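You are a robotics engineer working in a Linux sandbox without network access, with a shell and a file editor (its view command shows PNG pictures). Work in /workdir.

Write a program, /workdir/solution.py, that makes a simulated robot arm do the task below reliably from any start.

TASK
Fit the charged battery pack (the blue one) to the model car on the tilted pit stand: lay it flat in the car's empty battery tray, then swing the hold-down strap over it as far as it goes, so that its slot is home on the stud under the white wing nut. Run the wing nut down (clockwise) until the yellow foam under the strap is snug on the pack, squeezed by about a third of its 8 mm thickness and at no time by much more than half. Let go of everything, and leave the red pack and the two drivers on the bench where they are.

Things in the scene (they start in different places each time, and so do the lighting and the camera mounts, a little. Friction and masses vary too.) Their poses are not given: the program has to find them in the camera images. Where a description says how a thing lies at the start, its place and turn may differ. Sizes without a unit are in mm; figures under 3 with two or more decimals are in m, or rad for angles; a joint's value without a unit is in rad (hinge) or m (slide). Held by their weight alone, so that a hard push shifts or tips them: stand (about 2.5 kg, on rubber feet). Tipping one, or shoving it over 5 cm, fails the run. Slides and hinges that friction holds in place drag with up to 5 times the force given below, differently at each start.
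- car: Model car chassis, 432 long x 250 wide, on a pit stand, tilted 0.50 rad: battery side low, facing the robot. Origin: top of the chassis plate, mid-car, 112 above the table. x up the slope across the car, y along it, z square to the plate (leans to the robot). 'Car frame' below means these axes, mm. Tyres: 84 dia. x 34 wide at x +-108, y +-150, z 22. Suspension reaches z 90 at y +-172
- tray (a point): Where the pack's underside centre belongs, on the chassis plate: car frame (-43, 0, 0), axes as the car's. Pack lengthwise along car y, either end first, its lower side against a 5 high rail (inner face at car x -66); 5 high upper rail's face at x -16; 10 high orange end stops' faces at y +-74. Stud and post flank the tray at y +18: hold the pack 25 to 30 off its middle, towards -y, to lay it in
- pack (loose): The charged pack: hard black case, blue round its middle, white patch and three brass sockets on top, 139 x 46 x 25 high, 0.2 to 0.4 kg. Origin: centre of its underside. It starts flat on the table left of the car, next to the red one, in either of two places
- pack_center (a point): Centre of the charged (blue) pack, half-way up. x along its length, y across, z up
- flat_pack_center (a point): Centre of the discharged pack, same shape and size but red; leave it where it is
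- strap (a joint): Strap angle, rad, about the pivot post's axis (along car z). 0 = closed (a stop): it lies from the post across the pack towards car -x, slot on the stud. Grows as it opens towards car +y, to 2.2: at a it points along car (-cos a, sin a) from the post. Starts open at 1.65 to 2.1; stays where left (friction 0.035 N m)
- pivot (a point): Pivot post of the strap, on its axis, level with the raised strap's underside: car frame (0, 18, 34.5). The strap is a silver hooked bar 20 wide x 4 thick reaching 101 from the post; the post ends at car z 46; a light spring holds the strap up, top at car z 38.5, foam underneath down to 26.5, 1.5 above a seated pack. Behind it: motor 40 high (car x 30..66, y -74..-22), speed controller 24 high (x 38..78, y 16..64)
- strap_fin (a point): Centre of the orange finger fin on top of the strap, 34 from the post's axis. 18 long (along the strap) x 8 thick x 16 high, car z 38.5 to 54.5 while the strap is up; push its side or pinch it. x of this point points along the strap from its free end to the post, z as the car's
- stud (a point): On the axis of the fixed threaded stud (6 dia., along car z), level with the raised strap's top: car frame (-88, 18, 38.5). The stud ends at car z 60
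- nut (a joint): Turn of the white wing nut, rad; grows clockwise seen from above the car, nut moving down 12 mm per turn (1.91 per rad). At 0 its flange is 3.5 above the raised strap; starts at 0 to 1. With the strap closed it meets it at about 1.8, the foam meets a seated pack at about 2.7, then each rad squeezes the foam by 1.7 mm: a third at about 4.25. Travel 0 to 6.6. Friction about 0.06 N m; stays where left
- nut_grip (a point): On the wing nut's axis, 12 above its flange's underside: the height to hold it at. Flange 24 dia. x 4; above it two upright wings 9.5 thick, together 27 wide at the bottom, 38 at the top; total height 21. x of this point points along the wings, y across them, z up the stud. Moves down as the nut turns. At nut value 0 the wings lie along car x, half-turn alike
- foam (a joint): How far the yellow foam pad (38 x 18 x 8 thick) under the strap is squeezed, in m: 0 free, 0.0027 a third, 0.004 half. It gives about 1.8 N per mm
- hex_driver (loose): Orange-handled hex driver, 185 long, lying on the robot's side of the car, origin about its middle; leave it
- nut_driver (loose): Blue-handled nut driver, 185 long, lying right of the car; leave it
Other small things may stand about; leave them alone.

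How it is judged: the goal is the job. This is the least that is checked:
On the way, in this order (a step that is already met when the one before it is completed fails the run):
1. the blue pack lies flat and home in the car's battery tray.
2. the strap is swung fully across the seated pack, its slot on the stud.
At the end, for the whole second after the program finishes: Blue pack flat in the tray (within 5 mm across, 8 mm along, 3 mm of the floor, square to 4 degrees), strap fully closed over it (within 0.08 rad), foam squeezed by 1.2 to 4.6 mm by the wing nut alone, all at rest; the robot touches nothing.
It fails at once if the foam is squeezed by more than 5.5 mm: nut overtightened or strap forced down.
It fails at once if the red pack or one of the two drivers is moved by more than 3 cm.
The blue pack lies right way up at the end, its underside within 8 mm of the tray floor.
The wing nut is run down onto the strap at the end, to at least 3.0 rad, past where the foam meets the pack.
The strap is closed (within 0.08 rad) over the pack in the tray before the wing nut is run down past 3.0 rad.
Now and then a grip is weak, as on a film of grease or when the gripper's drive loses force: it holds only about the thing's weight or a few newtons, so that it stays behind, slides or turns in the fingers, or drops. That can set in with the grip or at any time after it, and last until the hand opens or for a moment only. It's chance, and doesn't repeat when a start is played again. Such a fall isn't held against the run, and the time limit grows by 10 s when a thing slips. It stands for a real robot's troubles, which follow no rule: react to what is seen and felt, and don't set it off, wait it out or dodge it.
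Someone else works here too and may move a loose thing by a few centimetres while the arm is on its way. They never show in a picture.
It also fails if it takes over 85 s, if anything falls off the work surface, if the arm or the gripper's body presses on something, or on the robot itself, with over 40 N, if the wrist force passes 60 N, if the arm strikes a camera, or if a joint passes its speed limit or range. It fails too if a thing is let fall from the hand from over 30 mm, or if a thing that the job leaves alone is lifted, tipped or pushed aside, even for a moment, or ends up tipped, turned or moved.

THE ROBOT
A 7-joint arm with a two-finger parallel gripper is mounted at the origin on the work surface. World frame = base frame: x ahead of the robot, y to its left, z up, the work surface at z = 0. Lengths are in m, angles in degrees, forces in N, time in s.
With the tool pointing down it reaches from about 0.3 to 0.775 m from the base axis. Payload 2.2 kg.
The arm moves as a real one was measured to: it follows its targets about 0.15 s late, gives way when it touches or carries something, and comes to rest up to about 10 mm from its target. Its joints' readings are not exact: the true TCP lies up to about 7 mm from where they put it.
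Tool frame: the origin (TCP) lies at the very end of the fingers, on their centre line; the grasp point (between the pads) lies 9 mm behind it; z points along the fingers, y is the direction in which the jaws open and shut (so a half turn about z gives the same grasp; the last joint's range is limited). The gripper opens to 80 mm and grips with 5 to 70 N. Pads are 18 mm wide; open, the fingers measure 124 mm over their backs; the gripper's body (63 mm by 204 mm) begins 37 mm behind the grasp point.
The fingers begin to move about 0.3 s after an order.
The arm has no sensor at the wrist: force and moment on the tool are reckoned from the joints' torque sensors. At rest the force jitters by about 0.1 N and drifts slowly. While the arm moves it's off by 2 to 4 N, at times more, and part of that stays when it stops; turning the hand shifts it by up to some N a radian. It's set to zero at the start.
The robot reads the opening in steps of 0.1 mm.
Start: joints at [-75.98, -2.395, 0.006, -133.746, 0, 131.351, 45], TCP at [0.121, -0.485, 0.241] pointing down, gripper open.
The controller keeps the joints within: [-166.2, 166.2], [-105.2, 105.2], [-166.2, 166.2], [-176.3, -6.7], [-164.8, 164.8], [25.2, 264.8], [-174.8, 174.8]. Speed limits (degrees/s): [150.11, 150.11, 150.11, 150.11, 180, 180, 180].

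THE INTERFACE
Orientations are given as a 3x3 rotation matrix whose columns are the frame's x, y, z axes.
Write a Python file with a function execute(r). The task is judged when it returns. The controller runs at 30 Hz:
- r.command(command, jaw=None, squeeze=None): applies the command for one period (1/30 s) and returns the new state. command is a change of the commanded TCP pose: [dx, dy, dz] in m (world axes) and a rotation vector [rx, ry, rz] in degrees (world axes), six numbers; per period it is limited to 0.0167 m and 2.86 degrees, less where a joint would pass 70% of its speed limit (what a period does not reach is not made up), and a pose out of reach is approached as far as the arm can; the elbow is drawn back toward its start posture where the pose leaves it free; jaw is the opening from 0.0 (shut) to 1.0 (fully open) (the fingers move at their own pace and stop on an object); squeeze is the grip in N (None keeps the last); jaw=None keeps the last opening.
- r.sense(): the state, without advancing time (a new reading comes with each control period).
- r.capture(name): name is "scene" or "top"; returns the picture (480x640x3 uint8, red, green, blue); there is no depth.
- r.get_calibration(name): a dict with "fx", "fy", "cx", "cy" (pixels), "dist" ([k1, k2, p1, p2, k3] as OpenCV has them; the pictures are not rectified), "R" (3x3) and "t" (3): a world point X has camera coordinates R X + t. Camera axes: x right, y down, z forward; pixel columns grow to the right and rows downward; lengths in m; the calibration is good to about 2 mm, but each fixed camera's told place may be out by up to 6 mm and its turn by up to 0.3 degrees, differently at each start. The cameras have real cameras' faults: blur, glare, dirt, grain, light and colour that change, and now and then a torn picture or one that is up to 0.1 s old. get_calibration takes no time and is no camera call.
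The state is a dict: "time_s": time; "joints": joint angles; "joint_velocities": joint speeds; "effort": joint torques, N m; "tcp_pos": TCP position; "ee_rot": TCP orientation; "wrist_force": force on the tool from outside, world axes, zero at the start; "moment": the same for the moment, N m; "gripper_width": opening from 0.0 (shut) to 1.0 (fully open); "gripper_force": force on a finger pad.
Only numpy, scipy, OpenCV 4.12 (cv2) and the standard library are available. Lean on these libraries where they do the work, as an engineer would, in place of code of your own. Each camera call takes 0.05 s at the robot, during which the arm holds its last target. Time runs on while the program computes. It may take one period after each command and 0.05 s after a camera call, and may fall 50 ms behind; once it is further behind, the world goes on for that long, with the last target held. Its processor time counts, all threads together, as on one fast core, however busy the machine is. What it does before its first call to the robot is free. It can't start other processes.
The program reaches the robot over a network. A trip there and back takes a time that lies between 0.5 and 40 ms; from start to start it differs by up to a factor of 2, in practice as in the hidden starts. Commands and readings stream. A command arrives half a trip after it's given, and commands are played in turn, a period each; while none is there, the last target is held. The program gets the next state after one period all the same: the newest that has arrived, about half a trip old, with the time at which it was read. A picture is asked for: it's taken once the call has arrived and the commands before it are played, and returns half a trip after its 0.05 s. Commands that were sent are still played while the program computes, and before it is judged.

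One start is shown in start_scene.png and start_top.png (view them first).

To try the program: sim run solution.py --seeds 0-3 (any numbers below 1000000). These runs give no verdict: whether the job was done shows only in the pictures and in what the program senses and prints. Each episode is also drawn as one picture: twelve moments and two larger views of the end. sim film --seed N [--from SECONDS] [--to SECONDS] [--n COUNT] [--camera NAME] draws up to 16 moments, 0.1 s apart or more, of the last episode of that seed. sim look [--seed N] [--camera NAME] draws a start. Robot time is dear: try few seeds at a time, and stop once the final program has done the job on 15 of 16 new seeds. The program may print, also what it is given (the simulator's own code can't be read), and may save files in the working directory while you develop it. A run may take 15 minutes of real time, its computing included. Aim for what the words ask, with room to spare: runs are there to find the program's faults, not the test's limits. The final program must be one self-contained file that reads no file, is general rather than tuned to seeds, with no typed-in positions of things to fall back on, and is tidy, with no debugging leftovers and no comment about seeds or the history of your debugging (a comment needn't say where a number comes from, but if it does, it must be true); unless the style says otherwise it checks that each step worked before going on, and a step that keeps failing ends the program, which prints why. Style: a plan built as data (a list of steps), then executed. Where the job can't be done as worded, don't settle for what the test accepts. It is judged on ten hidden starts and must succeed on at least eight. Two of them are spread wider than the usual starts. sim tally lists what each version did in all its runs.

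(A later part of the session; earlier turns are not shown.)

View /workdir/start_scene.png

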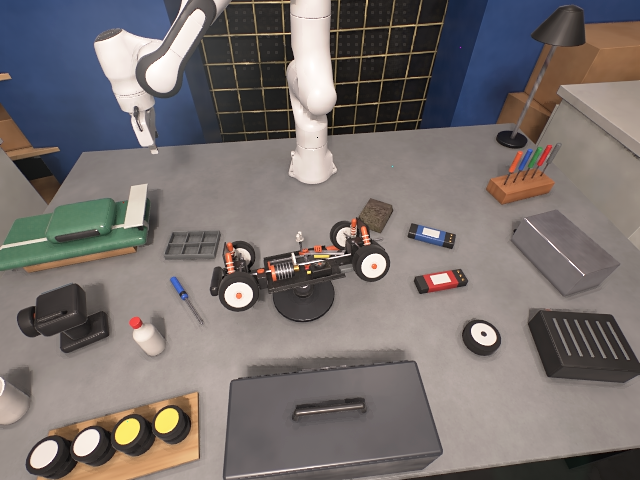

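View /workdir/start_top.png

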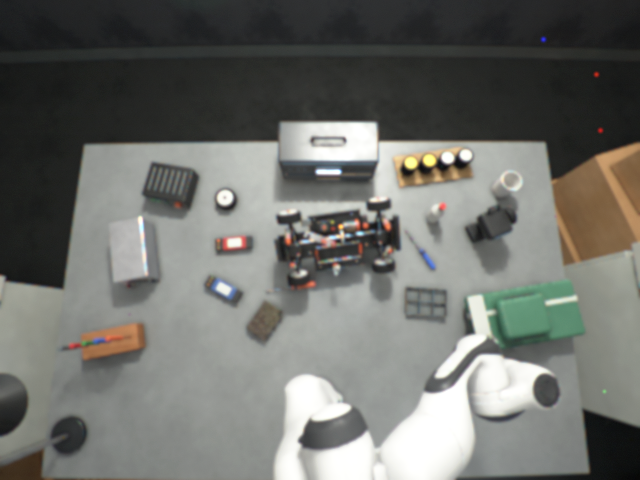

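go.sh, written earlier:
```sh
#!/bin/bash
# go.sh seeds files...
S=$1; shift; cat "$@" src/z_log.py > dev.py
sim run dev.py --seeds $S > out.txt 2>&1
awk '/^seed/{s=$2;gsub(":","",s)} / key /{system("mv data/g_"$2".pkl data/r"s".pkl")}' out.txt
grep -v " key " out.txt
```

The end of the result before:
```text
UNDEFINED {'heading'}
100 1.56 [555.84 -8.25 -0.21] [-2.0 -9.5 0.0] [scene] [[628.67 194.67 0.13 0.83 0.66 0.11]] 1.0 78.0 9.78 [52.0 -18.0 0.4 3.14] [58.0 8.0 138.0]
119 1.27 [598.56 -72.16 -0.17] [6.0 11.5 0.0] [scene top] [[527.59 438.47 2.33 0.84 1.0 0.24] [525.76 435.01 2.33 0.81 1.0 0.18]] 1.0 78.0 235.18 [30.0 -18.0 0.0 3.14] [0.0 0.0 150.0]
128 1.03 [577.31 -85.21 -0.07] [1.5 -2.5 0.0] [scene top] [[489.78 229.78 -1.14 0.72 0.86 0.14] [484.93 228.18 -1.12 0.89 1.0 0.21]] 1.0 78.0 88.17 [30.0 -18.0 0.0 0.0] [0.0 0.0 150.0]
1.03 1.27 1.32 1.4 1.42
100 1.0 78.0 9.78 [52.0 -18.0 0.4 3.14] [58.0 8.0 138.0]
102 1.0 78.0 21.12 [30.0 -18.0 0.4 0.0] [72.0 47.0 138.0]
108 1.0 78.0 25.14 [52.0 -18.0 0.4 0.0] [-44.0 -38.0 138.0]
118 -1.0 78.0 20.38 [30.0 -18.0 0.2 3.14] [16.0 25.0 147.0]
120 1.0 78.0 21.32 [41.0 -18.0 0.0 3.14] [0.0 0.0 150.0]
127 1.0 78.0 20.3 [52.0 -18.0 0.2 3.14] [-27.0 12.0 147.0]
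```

```bash
cd /workdir; sed -i 's/self\.heading/self.hold.heading/' src/c_job.py; F="touch|swung|drawn| 0.0 strap| 0.0 pack| 0.0 car|closed 0|^1 run"; for s in 102 108 100 16; do ./go.sh $s src/[abc]_*.py | grep -vE "$F"; grep -q Traceback out.txt && break; done
```

```text
seed 102: ran (46.14 s, 1.45 s of it while the program computed)
  peaks (forces smoothed over 0.04 s; joint_speed as a share of its limit): {'wrist_N': 54.29, 'joint_speed': 0.75}; upsets: ['pack was moved 26 mm at 17.5 s']
  printed:
    13.6 offset [3.47, 0.33, 1.03] [-6.0, 17.0, 3.0, -155.0, 7.0, 200.0, -49.0]
    13.9 grasp 1.0 78.0 21.26 [30.0, -18.0, 0.4, 0.0] [71.0, 47.0, 138.0]
    19.4 pack ['scene'] [[596.42, 312.74, -3.19, 0.89, 0.84, 0.34]]
    19.4 grasp 1.0 78.0 20.46 [41.0, -18.0, 0.4, 0.0] [67.0, 47.0, 138.0]
    'grip the pack' failed: the hand met something on its way down to the pack
    26.6 pack ['scene'] [[596.5, 312.86, -3.19, 0.88, 0.72, 0.32]]
    26.6 grasp 1.0 78.0 20.45 [41.0, -18.0, 0.4, 0.0] [67.0, 46.0, 138.0]
    30.1 pack ['scene'] [[596.32, 312.86, -3.19, 0.88, 0.9, 0.34]]
    30.1 grasp 1.0 78.0 16.75 [30.0, -18.0, 0.4, 0.0] [67.0, 47.0, 138.0]
    'grip the pack' failed: the hand met something on its way down to the pack
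    36.6 pack ['scene'] [[596.55, 312.76, -3.19, 0.88, 0.71, 0.32]]
    36.6 grasp 1.0 78.0 20.4 [41.0, -18.0, 0.4, 0.0] [67.0, 46.0, 138.0]
    40.0 pack ['scene'] [[596.31, 312.85, -3.19, 0.89, 0.91, 0.34]]
    40.0 grasp 1.0 78.0 16.78 [30.0, -18.0, 0.4, 0.0] [67.0, 47.0, 138.0]
    'grip the pack' failed: the hand met something on its way down to the pack
    Stopping: 'grip the pack' failed 3 times.
seed 108: stopped at 85.00 s: out of time (85.0 s, 1.52 s of it while the program computed)
  peaks (forces smoothed over 0.04 s; joint_speed as a share of its limit): {'wrist_N': 11.02, 'joint_speed': 0.71}; upsets: ['pack was moved 27 mm at 16.6 s']
  printed:
    12.8 offset [6.21, 1.77, -0.25] [-16.0, 19.0, 6.0, -150.0, -1.0, 198.0, -49.0]
    13.1 grasp 1.0 78.0 22.74 [41.0, -18.0, 0.4, 0.0] [-44.0, -38.0, 138.0]
    17.3 pack ['scene', 'top'] [[377.11, 208.83, 0.7, 0.91, 0.49, 0.35], [375.75, 209.33, 0.73, 0.82, 0.74, 0.13]]
    17.3 grasp 1.0 78.0 22.69 [30.0, -18.0, 0.4, 0.0] [-44.0, -39.0, 138.0]
    22.8 gripped 45.32 69.57 [-0.05, -0.25, 1.12]
    25.8 hold [0.79, 27.11, -15.08, 0.41, 3.14] [0.89, 34.42, -15.75, 0.4, 0.0] 45.32 69.56
    29.3 hold [0.76, 25.44, -15.4, 0.39, 3.14] [0.84, 33.77, -15.38, 0.4, 0.0] 45.32 69.59
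    33.0 landed [-39.13, 1.27, 29.11] 42.67 [-39.37, -32.47, 37.91] [11.0, 13.0, -25.0, -150.0, -39.0, 193.0, -10.0]
    34.5 landed [-46.77, 0.76, 23.05] 0.0 [-46.78, -33.0, 31.8] [5.0, 13.0, -15.0, -152.0, -23.0, 193.0, -25.0]
    35.9 landed [-42.99, 0.51, 22.14] 0.0 [-42.94, -33.3, 30.67] [-1.0, 13.0, -8.0, -152.0, -15.0, 194.0, -33.0]
    37.3 landed [-46.27, -0.18, 22.76] 0.0 [-46.27, -33.95, 31.47] [-2.0, 13.0, -6.0, -152.0, -9.0, 194.0, -37.0]
    'lay the pack in the tray' failed: the pack keeps coming to rest above the tray's floor
    47.9 pack ['scene'] [[337.26, 169.82, 0.66, 0.93, 0.56, 0.34]]
    47.9 grasp 1.0 78.0 48.05 [30.0, -18.0, 0.0, 0.0] [0.0, 0.0, 150.0]
    48.6 pack ['scene'] [[337.25, 169.83, 0.66, 0.93, 0.56, 0.35]]
    48.6 grasp 1.0 78.0 48.05 [30.0, -18.0, 0.0, 0.0] [0.0, 0.0, 150.0]
    52.8 gripped 45.61 68.88 [1.12, -0.02, 1.01]
    54.4 hold [0.81, 27.89, -13.6, -0.0, 3.14] [0.89, 34.44, -13.96, -0.01, 0.0] 45.61 68.92
    57.9 hold [0.68, 22.4, -17.41, -0.01, 3.14] [0.78, 30.72, -17.44, -0.0, 0.0] 45.61 68.97
    61.9 landed [-40.37, 0.48, 0.08] 0.45 [-40.29, -30.24, 9.83] [1.0, 18.0, -10.0, -149.0, -15.0, 195.0, -32.0]
    63.9 squared [-0.97, -28.88, 11.49] 1.68
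    65.4 seated [-0.94, 0.17, -0.02] [0.62, 0.28, 0.23]
    71.2 pushed [-36.61, 31.7, 45.63] 0.7 [-0.3, 7.81, -0.99] [26.0, 11.0, -23.0, -152.0, -1.0, 190.0, -35.0]
    76.8 nut 10.88 56.55 [-89.53, 19.24, 47.46] 0.5 [28.0, 12.0, -23.0, -160.0, 7.0, 201.0, -101.0]
    82.3 turned 10.58 59.33 [-88.4, 19.79, 41.41] 4.22 [-38.0, 22.0, 36.0, -161.0, 3.0, 216.0, 99.0]
seed 100: stopped at 62.93 s: the arm or the gripper's body pressed on something with over 40 N (gripper body/arm wrist3 on car_c9) (62.93 s, 1.7 s of it while the program computed)
  peaks (forces smoothed over 0.04 s; joint_speed as a share of its limit): {'wrist_N': 43.77, 'joint_speed': 0.88}
  printed:
    13.1 offset [5.69, 4.36, -0.04] [2.0, 18.0, -6.0, -152.0, 6.0, 199.0, -43.0]
    13.5 grasp 1.0 78.0 5.4 [52.0, -18.0, 0.4, 3.14] [58.0, 7.0, 138.0]
    18.9 pack [] []
    23.0 pack ['scene'] [[634.48, 198.02, 0.12, 0.8, 0.66, 0.12]]
    23.0 grasp 1.0 78.0 9.26 [52.0, -18.0, 0.4, 3.14] [58.0, 7.0, 138.0]
    'grip the pack' failed: the hand met something on its way down to the pack
    28.0 pack ['scene'] [[634.87, 216.52, 2.17, 0.5, 0.63, 0.11]]
    28.0 grasp 1.0 78.0 9.06 [52.0, -18.0, 0.4, 3.14] [-33.0, 48.0, 138.0]
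    47.5 pack ['scene'] [[634.55, 197.85, 0.13, 0.82, 0.66, 0.12]]
    47.5 grasp 1.0 78.0 9.98 [52.0, -18.0, 0.4, 3.14] [58.0, 8.0, 138.0]
seed 16: ran (57.07 s, 1.22 s of it while the program computed)
  peaks (forces smoothed over 0.04 s; joint_speed as a share of its limit): {'wrist_N': 11.66, 'joint_speed': 0.6}; upsets: ['pack was moved 20 mm at 17.1 s']
  printed:
    13.3 offset [2.79, -0.06, 1.44] [-55.0, 24.0, 26.0, -144.0, -12.0, 191.0, -60.0]
    13.7 grasp 1.0 78.0 98.97 [30.0, -18.0, 0.0, 0.0] [0.0, 0.0, 150.0]
    18.4 pack ['scene'] [[550.32, 270.58, 2.78, 0.91, 1.0, 0.23]]
    18.4 grasp 1.0 78.0 97.11 [30.0, -18.0, 0.0, 0.0] [0.0, 0.0, 150.0]
    22.7 gripped 45.32 69.53 [-0.44, 0.36, -1.66]
    24.3 hold [0.68, 33.54, -26.04, 0.22, 3.14] [0.85, 33.45, -21.89, -0.07, 0.0] 45.32 69.53
    28.5 hold [0.66, 31.44, -19.1, 0.03, 3.14] [0.76, 32.06, -19.0, 0.04, 0.0] 45.32 69.55
    32.0 landed [-40.45, -0.52, 0.25] 1.6 [-40.19, -32.59, 10.74] [-52.0, 22.0, 32.0, -144.0, 12.0, 191.0, -78.0]
    34.0 squared [0.06, -31.55, 11.24] 1.63
    35.5 seated [-0.88, -1.9, -0.02] [0.88, 0.22, 0.14]
    41.6 pushed [-38.21, 30.22, 45.91] -0.78 [-2.18, 8.78, -4.16] [-44.0, 12.0, 25.0, -151.0, -13.0, 190.0, -46.0]
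    42.7 SHIFTED [-0.79, -3.03, 0.43] 0.02
    47.3 nut 10.14 59.66 [-87.34, 18.81, 47.96] 0.5 [-40.0, 12.0, 14.0, -157.0, -26.0, 197.0, -103.0]
    52.8 turned 10.14 60.41 [-87.26, 20.28, 40.56] 4.24 [-69.0, 21.0, 49.0, -158.0, 8.0, 202.0, 78.0]
    55.3 seated [-1.42, -3.02, 0.0] [0.78, 0.37, 0.25]
    Done: pack seated, strap closed, wing nut at 4.24 rad.
```

```bash
cd /workdir; python3 tail.py 102 19 24.8 9; echo; python3 tail.py 108 31 35 5 c; echo; python3 tail.py 100 24.5 27 6; sim film --seed 102 --from 22.5 --to 24.5 --n 4 --camera scene; sim film --seed 100 --from 61.5 --to 63 --n 2 --camera scene
```

```text
19.02 [757.1 374.4 155.6] [674.  322.7 159.8] [1.9 1.4 1.4] 0.0 78.0 [  21   69    7  -30    0   84 -108]
19.32 [769.1 383.6 150.3] [667.8 325.  151. ] [ 1.7 -0.8  0.2] 0.0 78.0 [  21   70    9  -30    0   84 -108]
20.06 [782.6 392.3 147.5] [663.5 326.9 146.7] [ 2.4 -0.1  0.4] 0.0 78.0 [  21   70   10  -30    0   83 -108]
20.36 [797.2 400.7 146.3] [660.5 328.6 143.1] [0.8 0.9 0.6] 0.0 78.0 [  21   70   10  -30    0   83 -108]
20.66 [812.5 409.3 146. ] [658.5 329.9 141.6] [0.6 0.8 1. ] 0.0 78.0 [  20   71   10  -30    0   83 -108]
20.96 [828.2 418.3 146.2] [657.2 331.4 140.5] [0.3 0.7 1. ] 0.0 78.0 [  20   71   11  -30    0   83 -108]
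21.26 [844.4 427.4 147. ] [656.1 333.1 140. ] [0.7 1.  1.2] 0.0 78.0 [  20   71   11  -30    0   83 -108]
21.56 [860.9 436.4 148.2] [655.3 334.8 140.2] [0.8 0.6 0.8] 0.0 78.0 [  20   71   11  -30    0   83 -107]
21.86 [877.7 445.3 149.3] [654.7 336.2 140.5] [ 1.2  0.8 -0.4] 0.0 78.0 [  20   71   12  -30    0   83 -107]
22.16 [894.9 453.6 149.6] [654.3 337.1 140.6] [1.8 0.9 0.1] 0.0 78.0 [  20   71   12  -30    0   83 -107]
22.46 [912.8 461.4 148.6] [653.8 337.5 139.6] [ 1.8  0.9 -0.3] 0.0 78.0 [  20   71   12  -30    0   83 -107]
22.76 [931.2 468.3 146.3] [653.5 337.  137.6] [1.7 2.4 0.4] 0.0 78.0 [  20   71   12  -30    0   83 -107]
23.06 [950.5 474.6 142.1] [653.7 335.2 134.2] [0.7 2.3 1.3] 0.0 78.0 [  20   71   12  -30    0   83 -107]
23.36 [970.6 480.2 135.1] [655.1 333.5 128.4] [0.9 0.  0.6] 0.0 78.0 [  20   72   12  -30    0   83 -107]
23.66 [990.8 485.  124.2] [657.5 331.5 119.1] [-0.2  1.4  1.1] 0.0 78.0 [  20   73   12  -30    0   84 -107]
23.96 [1011.1  488.9  107.9] [659.8 328.9 105.6] [0.7 1.1 0.5] 0.0 78.0 [  20   74   12  -30    0   85 -107]
24.26 [1030.9  491.7   84.9] [661.8 325.6  86.6] [0.6 0.9 1.7] 0.0 78.0 [  19   75   12  -30    0   87 -107]
24.56 [1049.5  492.8   54.8] [662.9 321.1  61. ] [0.4 0.7 1.7] 0.0 78.0 [  19   77   12  -30    0   89 -107]

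31.15 [-39.5 -34.1  55. ] [-32.4 -33.   56.8] [-2.6 -2.6 -4.3] 69.6 45.3 [   0   10  -18 -145  -75  188   20]
31.32 [-38.7 -33.9  52.3] [-33.6 -32.7  57.6] [-1.7 -2.7 -4.2] 69.6 45.3 [   3   10  -21 -145  -75  188   20]
31.48 [-38.3 -34.2  50.4] [-32.6 -31.7  57.6] [-0.9 -3.2 -5.1] 69.6 45.3 [   5   10  -23 -145  -73  189   19]
31.65 [-39.5 -34.7  50.6] [-32.  -31.9  57.3] [-0.9 -2.7 -4.6] 69.6 45.3 [   6   10  -24 -146  -69  189   15]
31.82 [-39.8 -34.3  50.9] [-33.5 -32.6  56.9] [-1.4 -3.3 -5.1] 69.6 45.3 [   8   10  -25 -147  -65  189   11]
31.98 [-37.4 -33.9  45.2] [-34.  -32.   56.2] [-1.4 -2.8 -4.6] 29.8 45.6 [   9   10  -26 -148  -61  190    8]
32.15 [-37.6 -34.2  41.1] [-32.1 -31.2  53.9] [-2.2 -4.2 -4.8] 29.8 45.6 [  10   10  -26 -148  -56  190    4]
32.32 [-38.1 -34.6  37. ] [-32.  -30.9  50. ] [-2.  -4.6 -0.7] 29.8 45.6 [  11   11  -26 -149  -52  191    0]
32.48 [-38.3 -34.5  32.5] [-32.3 -31.9  47.8] [-2.5 -4.2  1.1] 29.9 45.6 [  11   11  -26 -149  -48  192   -3]
32.65 [-38.3 -34.   27.6] [-33.1 -32.9  45. ] [-2.4 -4.7  2. ] 29.9 45.6 [  11   12  -26 -150  -45  192   -6]
32.82 [-38.3 -33.6  22.7] [-33.1 -32.5  41. ] [-2.5 -5.8  2.7] 30.0 45.6 [  11   13  -25 -150  -42  193   -9]
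32.98 [-39.5 -32.8  31.7] [-33.3 -30.3  36.8] [-2.9 -6.2  4.7] 70.0 45.3 [  11   13  -24 -150  -39  193  -11]
33.15 [-41.  -33.4  40.3] [-32.2 -29.2  37. ] [-3.7 -4.4  0.4] 70.0 45.3 [  10   13  -23 -150  -37  194  -13]
33.32 [-41.2 -33.9  45.1] [-32.7 -27.7  40.2] [-1.6 -3.2 -4.7] 70.0 45.3 [  10   12  -22 -151  -35  193  -15]
33.48 [-40.6 -35.   46.9] [-32.9 -27.5  43.4] [-0.7 -3.1 -5.5] 70.0 45.3 [   9   11  -21 -151  -33  193  -16]
33.65 [-40.6 -35.7  46.7] [-32.4 -28.9  46.9] [-1.8 -3.3 -6.3] 70.0 45.3 [   7   11  -19 -152  -32  192  -18]
33.82 [-40.1 -35.4  44.1] [-32.8 -30.3  47.4] [-1.9 -2.7 -4.6] 70.0 45.3 [   6   10  -18 -152  -30  192  -20]
33.98 [-38.9 -35.4  33.9] [-32.6 -29.5  46.9] [-2.7 -3.7 -3.6] 70.0 45.3 [   6   10  -17 -152  -28  192  -21]
34.15 [-40.5 -35.9  25.4] [-34.3 -29.9  43.9] [-2.6 -4.5 -4.4] 70.0 45.3 [   6   11  -17 -152  -26  192  -23]
34.32 [-41.8 -36.2  17. ] [-39.9 -30.8  36.8] [-1.  -3.  -3.5] 70.0 45.3 [   5   12  -16 -152  -24  193  -24]
34.48 [-47.  -35.6  25.9] [-40.4 -31.5  31.1] [-4.3 -4.7  6.8] 70.0 45.3 [   4   13  -15 -152  -23  194  -25]
34.65 [-48.1 -35.5  34.4] [-40.2 -31.   32.2] [-1.2 -3.   0.3] 70.0 45.3 [   4   13  -14 -152  -22  195  -27]
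34.82 [-48.2 -35.7  39.1] [-40.3 -30.9  35. ] [-3.2 -2.7 -6.2] 70.0 45.3 [   4   13  -14 -153  -20  195  -28]
34.98 [-47.5 -35.7  40.1] [-40.  -30.4  37.8] [-2.4 -2.4 -4.7] 70.0 45.3 [   4   12  -14 -153  -19  194  -29]

24.56 [792.   80.8 241.5] [730.9  21.2 256. ] [-2.4  1.8  0.6] 0.0 78.0 [  -1   39    4  -70   -3  107 -123]
24.76 [794.6 155.6 241.5] [727.3  95.4 256.9] [-2.2  1.8  0.9] 0.0 78.0 [   4   39    5  -70   -4  107 -122]
24.96 [796.4 211.8 241.5] [727.9 167.4 257.5] [-2.7  2.6  0.7] 0.0 78.0 [   9   42    6  -66   -5  106 -122]
25.16 [798.2 229.6 241.3] [729.8 213.9 256. ] [-2.6  3.   0.6] 0.0 78.0 [  13   46    6  -59   -5  104 -122]
25.36 [800.6 222.1 238.3] [737.3 218.8 254.5] [-2.8  5.1  1.2] 0.0 78.0 [  13   48    6  -55   -5  103 -123]
25.56 [799.6 222.7 204. ] [737.7 204.3 250.4] [-1.5  2.8  2.6] 0.0 78.0 [  12   50    6  -51   -5   99 -124]
25.76 [798.9 222.8 180.6] [728.4 203.5 210.8] [-3.   1.8 -1.3] 0.0 78.0 [  13   59    6  -41   -4   90 -125]
25.96 [797.5 222.7 161.5] [725.3 201.5 196.5] [-0.8  3.   3.2] 0.0 78.0 [  13   64    6  -34   -3   86 -126]
26.16 [799.1 223.2 145.5] [713.5 200.6 181.5] [-3.   2.8  2.3] 0.0 78.0 [  13   66    5  -32   -2   83 -126]
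26.36 [805.3 225.1 136.2] [705.9 198.8 162.7] [-1.2  2.3  1.4] 0.0 78.0 [  13   68    5  -31   -2   81 -126]
26.56 [813.8 227.9 131.1] [702.3 198.4 155.2] [-1.8  1.5  1.7] 0.0 78.0 [  13   69    5  -31   -2   81 -126]
26.76 [823.4 230.8 128.4] [700.4 198.5 151.2] [-0.2  2.6  3.4] 0.2 78.0 [  14   69    5  -31   -1   80 -126]
26.96 [815.9 225.6 124.4] [699.5 198.5 148.5] [0.2 2.2 4.5] 0.6 78.0 [  14   69    5  -31   -1   80 -126]
picture: /workdir/pics/part_1_102.png
picture: /workdir/pics/part_2_100.png
```

```bash
cd /workdir; python3 - <<'E'
s=open('src/b_arm.py').read()
s=s.replace("def hand_clearance(tool, points):","def hand_clearance(tool, opening, points):").replace("[x - 11, y - 62,","[x - 11, y - opening / 2 - 22,")
s=s.replace("\n\nclass Arm:",'''

def in_reach(tool):
    """Whether the arm gets to the pose with its elbow still well bent."""
    wrist = tool.to_world(-TOOL_LENGTH * Z)
    return np.hypot(np.linalg.norm(wrist[:2]) - 88, wrist[2] - 333) < 675


class Arm:''')
open('src/b_arm.py','w').write(s)

s=open('src/c_job.py').read()
a=s.index("    def choose_grasp");b=s.index("    def close_on_pack")
s=s[:a]+'''    def way_in(self, tool, opening):
        """(clearance to the car, entry point) of the way down to `tool`: straight if it is clear, else aslant."""
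        car = self.car.to_world(np.vstack(CAR_SOLIDS))
        car = car[np.argsort(np.linalg.norm((car - tool.pos)[:, :2], axis=1))[:450]]
        ways = [(-np.inf, tool.to_world(-150 * Z))]
        for slant in (0, 50, 100):
            entry = tool.to_world(-150 * Z) + slant * np.sign(self.car.to_local(tool.pos)[1]) * self.car.rot[:, 1]
            if in_reach(Pose(entry, tool.rot)) and ways[-1][0] < AMPLE_CLEARANCE:
                places = [tool.pos, *np.linspace(tool.to_world(-32 * Z), entry, 4), entry + 90 * Z]
                ways.append((min(hand_clearance(Pose(place, tool.rot), opening, car) for place in places), entry))
        return max(ways, key=lambda way: way[0])

    def best_grasp(self, pack):
        """The grasp that best clears the car and the red pack and suits the wrist."""
        red = self.red_pack.to_world(PACK_FOOTPRINT)
        options = []
        for heading, along in product((0, np.pi), GRIP_OFFSET + np.array([0, 9, 18])):
            pads = pack.child(np.zeros(3), turn(heading * Z)).child([-along, 0, PADS_HEIGHT])
            beside, across, _ = np.abs(pads.to_local(red)).T
            room = 2 * (across[beside < 22].min(initial=100) - TIP_HALF_THICKNESS - 12)
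            tools = {facing: pads.child(-PAD_CENTRE * Z, pointing_down(np.arccos(facing))) for facing in (1, -1)}
            clearance, entry = self.way_in(tools[1], FULL_OPENING)
            cost = 0.8 * max(AMPLE_CLEARANCE - clearance, 0) + 0.3 * max(62 - room, 0) + 0.3 * (along - GRIP_OFFSET)
            for facing, tool in tools.items():
                _, twist, wrist = self.arm.turns_to(tool)
                hold = Hold(along, -PADS_HEIGHT - 1, 0.0, heading)
                options.append((cost + 0.6 * abs(twist) + 3 * (facing < 0) + 100 * (abs(wrist) > 2.7),
                                Grasp(tool, entry, clearance, facing, np.clip(room, 60, 78), hold)))
        return min(options, key=lambda option: option[0])[1]

    def best_push(self):
        """(start pose, entry point, stroke) of the least sideways push that makes room to grip the pack."""
        red = KDTree(self.red_pack.to_world(PACK_FOOTPRINT)[:, :2])
        for distance, side in product(range(20, 141, 20), (1, -1)):
            ahead = self.pack.child(np.zeros(3), turn(side * np.pi / 2 * Z))
            moved = self.pack.shifted(distance * ahead.rot[:, 0])
            swept = np.linspace(self.pack.to_world(PACK_FOOTPRINT), moved.to_world(PACK_FOOTPRINT), 4)[1:, :, :2]
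            if red.query(swept)[0].min() < 14 or self.best_grasp(moved).clearance < AMPLE_CLEARANCE:
                continue
            for lean in (0, 0.3, 0.6):
                standoff = PACK_HALF_WIDTH + TIP_HALF_WIDTH + 20 * lean + 10
                tool = ahead.child([-standoff, 0, 10], turn(lean * Y) @ pointing_down(0))
                tool = min((tool, tool.child(np.zeros(3), turn(np.pi * Z))), key=lambda pose: abs(self.arm.turns_to(pose)[2]))
                clearance, entry = self.way_in(tool, 0)
                if clearance > LEAST_CLEARANCE:
                    self.say('push', distance, side, lean, clearance)
                    return tool, entry, (distance + 10) * ahead.rot[:, 0]
        return None

    def go_to_entry(self, entry):
        arm = self.arm
        distance = np.linalg.norm(entry.pos - arm.goal.pos)
        if distance > 45 or np.linalg.norm(turn_between(arm.goal.rot, entry.rot)) > 0.4:
            self.travel(entry)
        elif distance < 10:
            return
        arm.move(entry)

    def push_pack_clear(self, tool, entry, stroke):
        arm = self.arm
        arm.set_jaws(0, 30)
        self.go_to_entry(Pose(entry, tool.rot))
        self.descend(tool)
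        arm.move(tool.shifted(stroke), 60, arm.resists(stroke / np.linalg.norm(stroke), 12))
        arm.wait(0.2)
        arm.move(arm.goal.shifted(-6 * stroke / np.linalg.norm(stroke) - 30 * tool.rot[:, 2]), 120)
        arm.move(Pose(entry + stroke, tool.rot))

    def look_again_for_pack(self):
        """Find the pack from where the hand is, or else with the arm swung out of the cameras' way."""
        arm = self.arm
        arm.settle(2.5, 0.3)
        if not self.spot_pack(self.pack.pos[:2], (90, 90)):
            self.travel(Pose(turn(-0.6 * Z) @ arm.goal.pos, turn(-0.6 * Z) @ arm.goal.rot))
            arm.settle(2.5, 0.3)
            self.find_pack()

    def approach_pack(self):
        """Hover over the pack and look again, as someone may have moved it; push it clear if the car crowds it."""
        for leg in range(4):
            self.grasp = grasp = self.best_grasp(self.pack)
            self.say('grasp', grasp.facing, grasp.opening, grasp.clearance, grasp.hold, (grasp.entry - grasp.tool.pos).round())
            push = grasp.clearance < LEAST_CLEARANCE and self.best_push()
            if push and leg == 0:
                self.travel(Pose(push[1], push[0].rot))
            elif push:
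                self.push_pack_clear(*push)
                self.pack = self.pack.shifted(push[2])
                self.travel(self.best_grasp(self.pack).tool)
            elif grasp.clearance > 0:
                self.arm.set_jaws(grasp.opening)
                self.go_to_entry(Pose(grasp.entry, grasp.tool.rot))
                if leg > 0:
                    self.hold = grasp.hold
                    return
            self.look_again_for_pack()
        raise StepFailed("the pack lies too close to the car for the hand")

    def descend(self, tool):
        """Go down to `tool` along the fingers, feeling for anything in the way."""
        arm = self.arm
        resists = arm.resists(tool.rot[:, 2], 10)
        for above, speed, within, patience in ((32, 170, 2.5, 1.5), (0, 50, 1.5, 0.6)):
            if arm.move(tool.child(-above * Z), speed, lambda: resists() or arm.touching()):
                raise StepFailed("the hand met something on its way down to the pack")
            arm.settle(within, patience)

'''+s[b:]
a=s.index("        resists = arm.resists(grasp.rot");b=s.index("        arm.work_jaws(0, 70)\n        self.say('gripped'")
s=s[:a]+"        self.descend(grasp)\n"+s[b:]
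a=s.index("\n    @staticmethod\n    def tool_at");b=s.index("\n    def see_hold")
s=s[:a]+s[b:]
s=s.replace(" and not self.hold.droop else"," else").replace('"tool entry facing','"tool entry clearance facing').replace("where it comes in from, which way along its x axis the long end\n# points","where it comes in from and how well that clears the car, which way along\n# its x axis the long end points")
s=s.replace("ALONG_TRAY = ","LEAST_CLEARANCE, AMPLE_CLEARANCE = 9.0, 18.0        # between the hand and the car\nALONG_TRAY = ")
s=s.replace("best_fit([known.droop])","best_fit([0.0])").replace("abs(hold.droop - known.droop)","abs(hold.droop)").replace("self.grasp.hold.droop + 0.3","0.4")
s=s.replace("spot = upright(Pose(np.r_[self.grasp.entry[:2], self.grasp.tool.pos[2]], self.grasp.tool.rot))","spot = Pose(np.r_[self.grasp.entry[:2], self.grasp.tool.pos[2]], self.grasp.tool.rot)")
s=s.replace("        if any(arm.move(Pose(place, arm.goal.rot)","        self.grasp = grasp._replace(entry=grasp.entry + shift)\n        if any(arm.move(Pose(place, arm.goal.rot)")
a=s.index("    def lay_pack");b=s.index("    def release_pack")
s=s[:a]+'''    def lower_pack(self, x, y):
        """Lower the pack at (x, y) until it rests. The underside's height then, and how early it first touched.

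        A drooping end lands first; the hand swings down round it, and the pack levels itself between the pads.
        """
        arm, car, hand = self.arm, self.car, self.over_tray()
        along, height, droop, _ = self.hold
        if abs(height - self.grasp.hold.height) < 4:
            height = (height + self.grasp.hold.height) / 2
        underside, down, sag = np.array([along, 0, height]), -car.rot[:, 2], self.sag()
        long_end = along + PACK_HALF_LENGTH

        def holding_at(z):
            slope = np.arcsin(np.clip(z, 0, sag) / long_end)
            shortening = long_end * (1 - np.cos(slope)) - height * np.sin(slope)
            return hand.shifted(car.to_world([x, y + 0.8 * shortening, z]) - self.pads(hand).to_world(underside))

        def level():
            return car.to_local(self.pads(arm.pose).to_world(underside))[2]

        def landed():
            if not felt():
                untouched.append(level())
            return resists() or self.pack_gone()

        top, untouched = 15 + sag, [0.0]
        felt = resists = arm.resists(down, 9)
        if not arm.move(holding_at(top), 55, landed, 0.4):
            arm.settle(1.0, 1.2)
            felt, resists = arm.resists(down, 2.5), arm.resists(down, 7.5)
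            if sag > 9:
                arm.set_jaws(0, 25)
                resists = arm.resists(down, 10)
            arm.follow(lambda share: holding_at(top - share * (top + 12)), (top + 12) / (15 + 0.2 * sag), landed, ramp=0.05)
            arm.set_jaws(0, 70)
        if self.pack_gone():
            raise StepFailed("the pack slipped out of the fingers over the tray")
        self.hold = self.hold._replace(droop=min(droop, max(level() - 5, 0) / long_end))
        self.say('landed', x, y, level(), untouched[-1], sag, self.tcp_on_car(), arm.state['joints'].round())
        return level(), (untouched[-1] - level() - sag if sag < 9 else 0.0)

    def lay_pack(self):
        """Put the pack on the tray's floor, trying a little to the side if it lands on a rail or an end stop."""
        arm = self.arm
        x, y, other_xs, other_ys = -40.0, 0.0, cycle([-43.5, -36.5]), cycle([4, -4])
        for _ in range(4):
            rest, early = self.lower_pack(x, y)
            if 7.5 < rest < 13:                 # on an end stop
                y = next(other_ys)
            elif 1.5 < rest < 13 and early > 5:     # the long end is on its stop and has pivoted up
                y -= 4
            elif rest > 3:                      # on a rail, the nut or the post
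                x = next(other_xs)
            else:
                return
            arm.move(arm.goal.shifted(10 * self.car.rot[:, 2]), 40)
            arm.wait(0.3)
        raise StepFailed("the pack keeps coming to rest above the tray's floor")

'''+s[b:]
s=s.replace('Step("approach the pack", Job.approach_pack)','Step("approach the pack", Job.approach_pack, recover=Job.regain_pack)')
s=s.replace("        self.grasp = self.hold = self.strap = None\n","        self.grasp = self.strap = None\n        self.hold = Hold(GRIP_OFFSET, -PADS_HEIGHT, 0.0, 0)\n")
open('src/c_job.py','w').write(s)
E
cat src/[abc]_*.py > dev.py; python3 lint.py dev.py; sed -i 's/J.choose_grasp()/t=time.time();g=J.best_grasp(J.pack);J.say(0,g.clearance,g.hold.along,g.facing,(g.entry-g.tool.pos).round());g.clearance<9 and J.best_push();J.say(0,time.time()-t)/' t1.py; OMP_NUM_THREADS=1 python3 t1.py "[5,9,11,100,102,108,109,118,120,127]" | tr -d "'," | sed 's/ .*\]\]//'
```

```text
5 18.44 30.0 -1.0 [0.0 0.0 150.0] 0.01
9 53.41 30.0 1.0 [0.0 0.0 150.0] 0.01
11 31.73 30.0 1.0 [0.0 0.0 150.0] 0.01
100 -25.27 30.0 1.0 [0.0 0.0 150.0] 0.11
102 10.59 39.0 1.0 [5.0 50.0 150.0] 0.01
108 -2.28 48.0 1.0 [0.0 0.0 150.0] 40.0 1.0 0.0 11.99 0.03
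109 23.04 30.0 1.0 [0.0 0.0 150.0] 0.0
118 20.55 48.0 -1.0 [0.0 0.0 150.0] 0.01
120 20.4 39.0 1.0 [0.0 0.0 150.0] 0.01
127 -1.31 39.0 1.0 [0.0 0.0 150.0] 40.0 -1.0 0.6 33.12 0.04
```

```bash
cd /workdir; F="touch|swung|drawn| 0.0 strap| 0.0 pack| 0.0 car|closed 0|^1 run| nut |offset"; for s in 108 127 102; do ./go.sh $s src/[abc]_*.py | grep -vE "$F"; grep Done out.txt; grep -q Traceback out.txt && break; done
```

```text
seed 108: stopped at 105.01 s: out of time (105.01 s, 2.44 s of it while the program computed)
  peaks (forces smoothed over 0.04 s; joint_speed as a share of its limit): {'wrist_N': 16.37, 'joint_speed': 0.68}; upsets: ['pack was moved 27 mm at 16.1 s']
  printed:
    13.2 grasp 1.0 78.0 -5.39 [30.0, -18.0, 0.0, 0.0] [0.0, 0.0, 150.0]
    13.2 push 40.0 1.0 0.0 12.63
    16.6 pack ['scene'] [[377.21, 208.82, 0.7, 0.91, 0.49, 0.34]]
    16.6 grasp 1.0 78.0 10.63 [48.0, -18.0, 0.0, 0.0] [0.0, 0.0, 150.0]
    23.2 gripped 45.61 68.78 [1.76, 0.14, 0.45]
    24.8 hold [0.79, 43.13, -16.84, 0.22, 3.14] [0.91, 51.01, -16.63, 0.23, 0.0] 45.17 69.97
    24.8 hold [0.79, 43.13, -16.82, 0.22, 3.14] [0.91, 51.01, -16.62, 0.23, 0.0] 45.17 69.97
    30.3 hold [0.73, 41.65, -19.75, 0.2, 3.14] [0.81, 49.77, -19.79, 0.21, 0.0] 45.17 69.98
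    30.3 hold [0.73, 41.68, -19.84, 0.2, 3.14] [0.81, 49.77, -19.78, 0.21, 0.0] 45.17 69.98
    33.9 landed -40.0 0.0 8.42 10.71 24.59 [-40.22, -48.4, 19.27] [-9.0, 16.0, -1.0, -150.0, -10.0, 195.0, -39.0]
    36.9 landed -40.0 4.0 4.6 5.66 3.42 [-42.51, -45.82, 15.47] [-9.0, 16.0, 1.0, -150.0, -5.0, 194.0, -43.0]
    38.7 landed -43.5 4.0 9.04 9.98 0.0 [-45.03, -46.32, 19.94] [-10.0, 15.0, 2.0, -151.0, -4.0, 195.0, -44.0]
    40.8 landed -43.5 -4.0 13.64 14.13 0.0 [-44.45, -52.82, 24.56] [-13.0, 15.0, 4.0, -152.0, -4.0, 195.0, -45.0]
    'lay the pack in the tray' failed: the pack keeps coming to rest above the tray's floor
    49.5 pack [] []
    49.5 seated [-14.01, -2.38, 0.0] [0.62, 0.26, -0.0]
    52.9 pack ['top'] [[377.14, 205.33, 0.68, 0.86, 1.0, 0.15]]
    52.9 grasp 1.0 78.0 13.51 [48.0, -18.0, 0.0, 0.0] [0.0, 0.0, 150.0]
    56.1 pack [] []
    58.5 pack ['top'] [[370.8, 200.34, -2.45, 0.75, 1.0, 0.13]]
    58.5 grasp 1.0 78.0 19.88 [48.0, -18.0, 0.0, 3.14] [0.0, 0.0, 150.0]
    64.2 gripped 45.32 69.68 [0.09, -0.06, 0.96]
    65.8 hold [0.81, 61.09, -12.75, 0.02, 0.0] [0.85, 53.28, -12.27, 0.03, 3.14] 45.32 69.69
    69.3 hold [0.71, 58.73, -17.0, 0.0, 0.0] [0.8, 50.36, -17.03, 0.0, 3.14] 45.32 69.73
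    72.3 landed -40.0 0.0 6.07 9.21 0.17 [-40.06, -49.46, 15.68] [-5.0, 16.0, -6.0, -149.0, -17.0, 194.0, -33.0]
    75.2 landed -43.5 0.0 6.23 8.91 0.17 [-44.52, -50.89, 15.85] [-9.0, 16.0, -0.0, -150.0, -8.0, 195.0, -41.0]
    77.9 landed -36.5 0.0 6.64 9.22 0.17 [-38.15, -51.57, 16.21] [-11.0, 16.0, 2.0, -150.0, -6.0, 194.0, -44.0]
    81.5 landed -43.5 0.0 5.31 9.85 0.17 [-43.4, -50.14, 14.74] [-12.0, 17.0, 3.0, -150.0, -4.0, 195.0, -45.0]
    'lay the pack in the tray' failed: the pack keeps coming to rest above the tray's floor
    90.3 pack [] []
    90.3 seated [-14.18, -3.25, 0.02] [0.6, 0.25, 0.0]
    93.7 pack ['top'] [[378.12, 203.1, 0.67, 0.85, 1.0, 0.15]]
    93.7 grasp 1.0 78.0 13.62 [48.0, -18.0, 0.0, 0.0] [0.0, 0.0, 150.0]
    96.9 pack [] []
    99.2 pack ['top'] [[378.61, 203.87, 0.65, 0.75, 1.0, 0.13]]
    99.2 grasp 1.0 78.0 15.68 [48.0, -18.0, 0.0, 0.0] [0.0, 0.0, 150.0]
    105.0 gripped 45.47 69.18 [0.36, -0.03, 0.77]
seed 127: ran (69.45 s, 1.48 s of it while the program computed)
  peaks (forces smoothed over 0.04 s; joint_speed as a share of its limit): {'wrist_N': 13.47, 'joint_speed': 0.58}
  printed:
    14.1 grasp 1.0 78.0 -0.47 [39.0, -18.0, 0.0, 3.14] [0.0, 0.0, 150.0]
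    14.1 push 40.0 -1.0 0.6 34.58
    17.9 pack ['scene'] [[548.48, 225.07, 2.74, 0.92, 0.97, 0.26]]
    17.9 grasp 1.0 78.0 -1.16 [39.0, -18.0, 0.0, 3.14] [0.0, 0.0, 150.0]
    17.9 push 40.0 -1.0 0.6 33.58
    28.0 pack ['scene'] [[567.62, 264.52, 2.71, 0.92, 1.0, 0.27]]
    28.0 grasp 1.0 78.0 27.8 [30.0, -18.0, 0.0, 3.14] [0.0, 0.0, 150.0]
    32.6 gripped 45.47 43.01 [-0.65, -1.08, -1.49]
    34.2 hold [0.72, 46.34, -12.76, 0.07, 0.0] [0.83, 38.39, -11.28, 0.08, 3.14] 45.17 70.0
    39.2 hold [0.68, 42.87, -17.26, 0.06, 0.0] [0.88, 34.86, -17.76, 0.06, 3.14] 45.17 70.0
    41.9 landed -40.0 0.0 6.96 8.76 6.04 [-37.39, -33.34, 16.52] [-48.0, 23.0, 40.0, -142.0, 35.0, 187.0, -102.0]
    44.8 landed -43.5 0.0 2.62 7.49 1.96 [-41.57, -35.87, 12.7] [-48.0, 23.0, 35.0, -144.0, 9.0, 190.0, -80.0]
    46.6 squared [-0.09, -34.14, 13.13] 1.6
    48.1 seated [-2.34, 0.06, 0.01] [0.76, 0.32, 0.28]
    54.2 pushed [-37.56, 31.66, 45.61] 0.66 [0.32, 8.07, -4.28] [-44.0, 14.0, 35.0, -151.0, -11.0, 189.0, -53.0]
    65.2 turned 10.73 57.77 [-87.67, 20.0, 40.63] 4.24 [-60.0, 21.0, 50.0, -157.0, 10.0, 201.0, 75.0]
    67.7 seated [-1.65, -0.27, 0.01] [0.74, 0.43, 0.32]
    Done: pack seated, strap closed, wing nut at 4.24 rad.
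seed 102: stopped at 85.00 s: out of time (85.0 s, 1.72 s of it while the program computed)
  peaks (forces smoothed over 0.04 s; joint_speed as a share of its limit): {'wrist_N': 10.5, 'joint_speed': 0.69}; upsets: ['pack was moved 26 mm at 18.3 s']
  printed:
    14.1 grasp 1.0 78.0 11.83 [39.0, -18.0, 0.0, 0.0] [5.0, 50.0, 150.0]
    18.9 pack ['scene'] [[596.18, 312.64, 3.11, 0.88, 0.99, 0.33]]
    18.9 grasp 1.0 78.0 -1.77 [48.0, -18.0, 0.0, 0.0] [0.0, 0.0, 150.0]
    18.9 push 40.0 -1.0 0.3 24.51
    30.7 pack ['scene', 'top'] [[598.7, 357.64, 3.08, 0.89, 1.0, 0.37], [598.48, 354.86, 3.12, 0.86, 0.61, 0.15]]
    30.7 grasp 1.0 78.0 25.78 [30.0, -18.0, 0.0, 3.14] [0.0, 0.0, 150.0]
    35.6 gripped 45.32 69.71 [1.12, -0.41, -1.16]
    37.2 hold [0.7, 43.42, -11.83, 0.07, 0.0] [0.86, 33.31, -12.18, 0.06, 3.14] 45.32 69.66
    41.4 hold [0.67, 43.63, -17.25, 0.01, 0.0] [0.81, 35.59, -17.28, 0.02, 3.14] 45.32 69.64
    45.1 landed -40.0 0.0 4.02 5.38 1.64 [-40.35, -35.79, 13.54] [-3.0, 15.0, 6.0, -154.0, 18.0, 197.0, -55.0]
    48.0 landed -43.5 0.0 4.9 5.17 0.0 [-45.23, -35.6, 14.48] [3.0, 14.0, -1.0, -155.0, 11.0, 197.0, -48.0]
    50.6 landed -36.5 0.0 4.67 5.48 0.0 [-38.02, -34.48, 14.27] [5.0, 14.0, -4.0, -154.0, 9.0, 196.0, -47.0]
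    53.9 landed -43.5 0.0 4.89 5.41 0.0 [-43.3, -36.21, 14.63] [7.0, 14.0, -6.0, -155.0, 7.0, 198.0, -45.0]
    'lay the pack in the tray' failed: the pack keeps coming to rest above the tray's floor
    63.4 pack ['scene'] [[598.0, 358.36, 3.01, 0.92, 1.0, 0.36]]
    63.4 grasp 1.0 78.0 29.43 [30.0, -18.0, 0.0, 3.14] [0.0, 0.0, 150.0]
    64.1 pack ['scene'] [[598.02, 358.37, 3.01, 0.92, 1.0, 0.36]]
    64.1 grasp 1.0 78.0 29.44 [30.0, -18.0, 0.0, 3.14] [0.0, 0.0, 150.0]
    68.2 gripped 45.32 69.8 [0.62, -0.31, -1.71]
    69.8 hold [0.71, 45.24, -12.07, 0.03, 0.0] [0.86, 35.24, -12.61, 0.02, 3.14] 45.32 69.8
    74.2 hold [0.71, 47.31, -17.68, 0.0, 0.0] [0.81, 39.2, -17.87, 0.0, 3.14] 45.32 69.78
    77.8 landed -40.0 0.0 9.82 10.7 0.16 [-40.36, -39.3, 19.76] [-3.0, 13.0, 5.0, -154.0, 18.0, 197.0, -55.0]
    81.5 landed -40.0 4.0 2.64 4.4 0.16 [-41.49, -34.28, 12.51] [4.0, 15.0, -3.0, -154.0, 10.0, 197.0, -48.0]
    83.4 squared [-0.4, -35.07, 12.89] 1.53
```

```bash
cd /workdir; cat > re.py_ <<'E'
from pl import *
np.set_printoptions(precision=1,suppress=True,linewidth=200)
d,car,_,_=getrun(sys.argv[1]);t=np.array([l[2]['time_s'] for l in d['log']])
for k in eval(sys.argv[2]):
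    s=d['log'][abs(t-k).argmin()][2];F=s['wrist_force'];print(k,car.to_local(s['tcp_pos']*1e3),np.degrees(turn_between(car.rot@pointing_down(np.pi/2),s['ee_rot'])@car.rot),F@car.rot,(s['moment']*1e3-np.cross(210*s['ee_rot'][:,2],F))@car.rot)
E
python3 re.py_ 102 "[10,12,14,41.2,44.3,45.1,48,50.6,53.9,74,77.2,77.8,81.5]";echo; python3 re.py_ 108 "[11,13,30,33.9,36.9,69,71.5,72.3,75.2,77.9]"; python3 sh.py 102 40 scene; sim film --seed 102 --from 45.1 --to 50.6 --n 2 --camera scene
```

View /workdir/pics/a.png

```text
10 [-36.7 -52.1   4.1] [0.  0.  0.2] [-0.8  1.5 -0.4] [-333.6  552.6   20.9]
12 [-38.2 -64.5   4.7] [ 0.1 -0.1  0.3] [0.2 1.7 0.2] [-240.9  814.7   -8.6]
14 [-46.2 -58.8   5.9] [-0.2 -0.   0.2] [-0.5  0.8 -0.7] [-174.2  663.    14.9]
41.2 [-39.7 -31.1  81.5] [0.9 2.7 1.1] [-1.   1.3 -2.5] [-405.6  881.2   57. ]
44.3 [-34.6 -34.4  27.3] [0.3 0.1 0.3] [-0.8  0.8 -3.1] [-262.7  915.4   46.1]
45.1 [-36.9 -35.4  14.6] [0.2 0.3 0.3] [-4.6  0.1  4.6] [ 79.8 537.1 177.7]
48 [-41.8 -35.2  16.4] [0.1 0.4 0.1] [-0.2 -0.1 -3.6] [ -99.8 1044.    24.4]
50.6 [-34.5 -34.1  15.3] [0.1 0.5 0.1] [-3.5  0.5  7.6] [ 35.4 678.6 107.7]
53.9 [-40.2 -35.9  15.6] [-0.2  0.2 -0.1] [-4.4 -0.6  8.7] [ 92.9 821.4 136.4]
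74 [-39.  -32.7  82.9] [1.  2.5 0.8] [-1.4 -0.5 -2.8] [-131.1  749.2   72.8]
77.2 [-36.1 -38.3  26.6] [0.1 0.4 0.3] [-1.8  0.2 -3.7] [-154.6  692.8   58.1]
77.8 [-36.9 -38.9  20.8] [-0.   0.2  0.2] [-2.   0.8  4.8] [-500.4 1036.9  -48.3]
81.5 [-38.  -33.9  13.5] [0.1 0.3 0.4] [-2.9 -0.8  6. ] [348.1 674.1 362.6]

11 [-38.3 -61.1   3.4] [-0.   0.2  0.3] [ 1.1 -1.9 -1.4] [241.7 907.2 -19.7]
13 [-45.2 -57.7   3.3] [-0.  -0.1 -0.1] [ 0.7 -3.3 -1.6] [376.5 876.9 -57. ]
30 [-36.8 -44.9  92.2] [-1.   1.1  0.2] [-1.4 -1.3 -2.8] [ 16.8 792.2  43.3]
33.9 [-34.  -46.6  19. ] [0.1 0.1 0.3] [-5.3 -3.7  7.1] [590.6 465.1  73.4]
36.9 [-36.1 -44.1  15.1] [0.  0.5 0.3] [-7.8 -2.  13. ] [154.4 468.6 237.6]
69 [-34.9 -43.6  80.6] [-2.1  2.5  0.7] [-2.4 -3.1 -3.7] [178.6 634.5 -30.3]
71.5 [-32.3 -48.2  23.9] [-0.4  0.9  0.2] [-3.9 -3.3 -4.1] [212.3 519.  -57. ]
72.3 [-33.8 -47.7  15.5] [-0.1  0.4  0.3] [-2.7 -4.7  4.4] [1078.9  742.    92.1]
75.2 [-38.3 -49.1  15.6] [-0.1  0.5  0.2] [-3.3 -5.9  3.9] [1092.9  650.9  116.4]
77.9 [-31.9 -49.8  16. ] [-0.1  0.4  0.2] [-3.6 -4.8  2.6] [940.3 653.4  91.9]
picture: /workdir/pics/part_3_102.png
```

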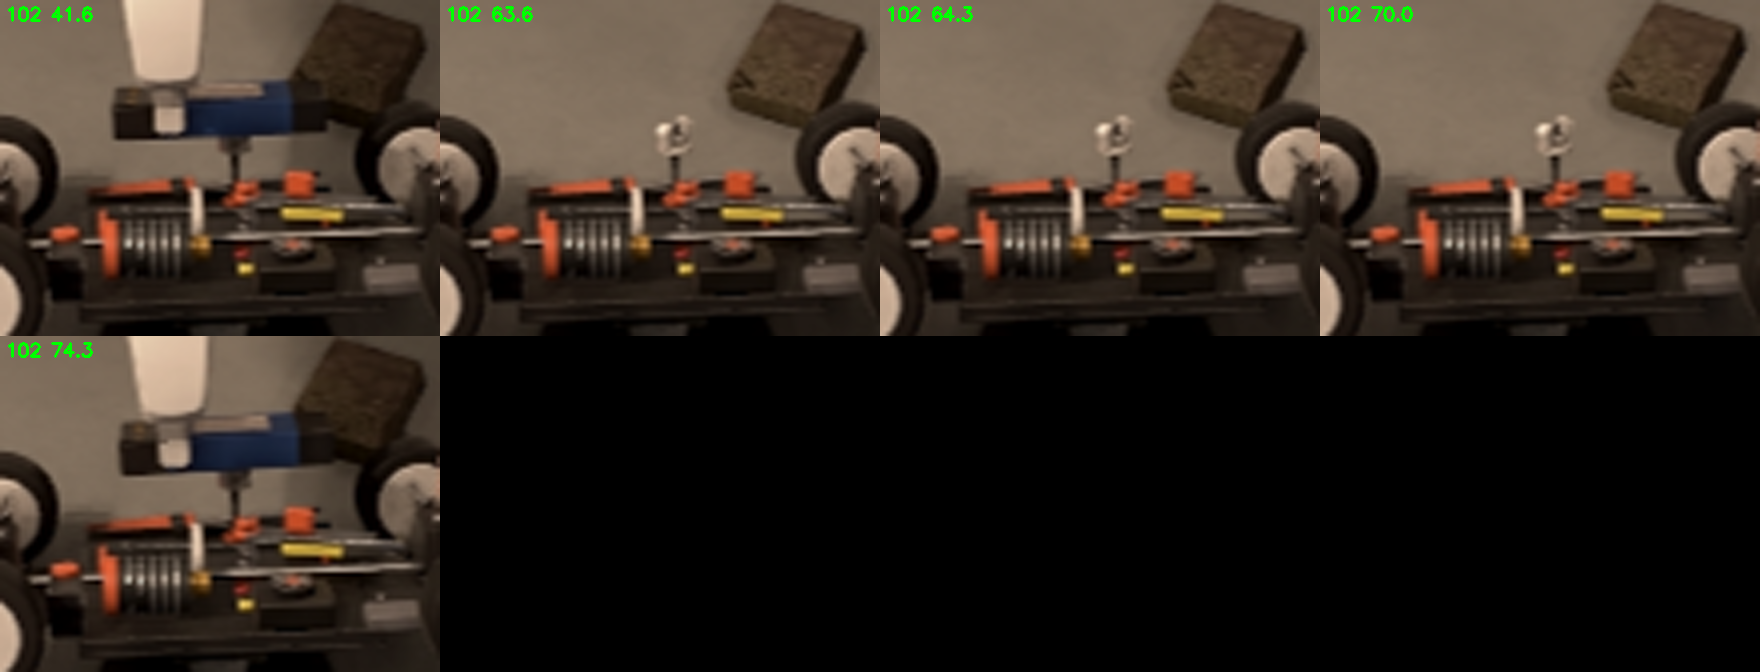

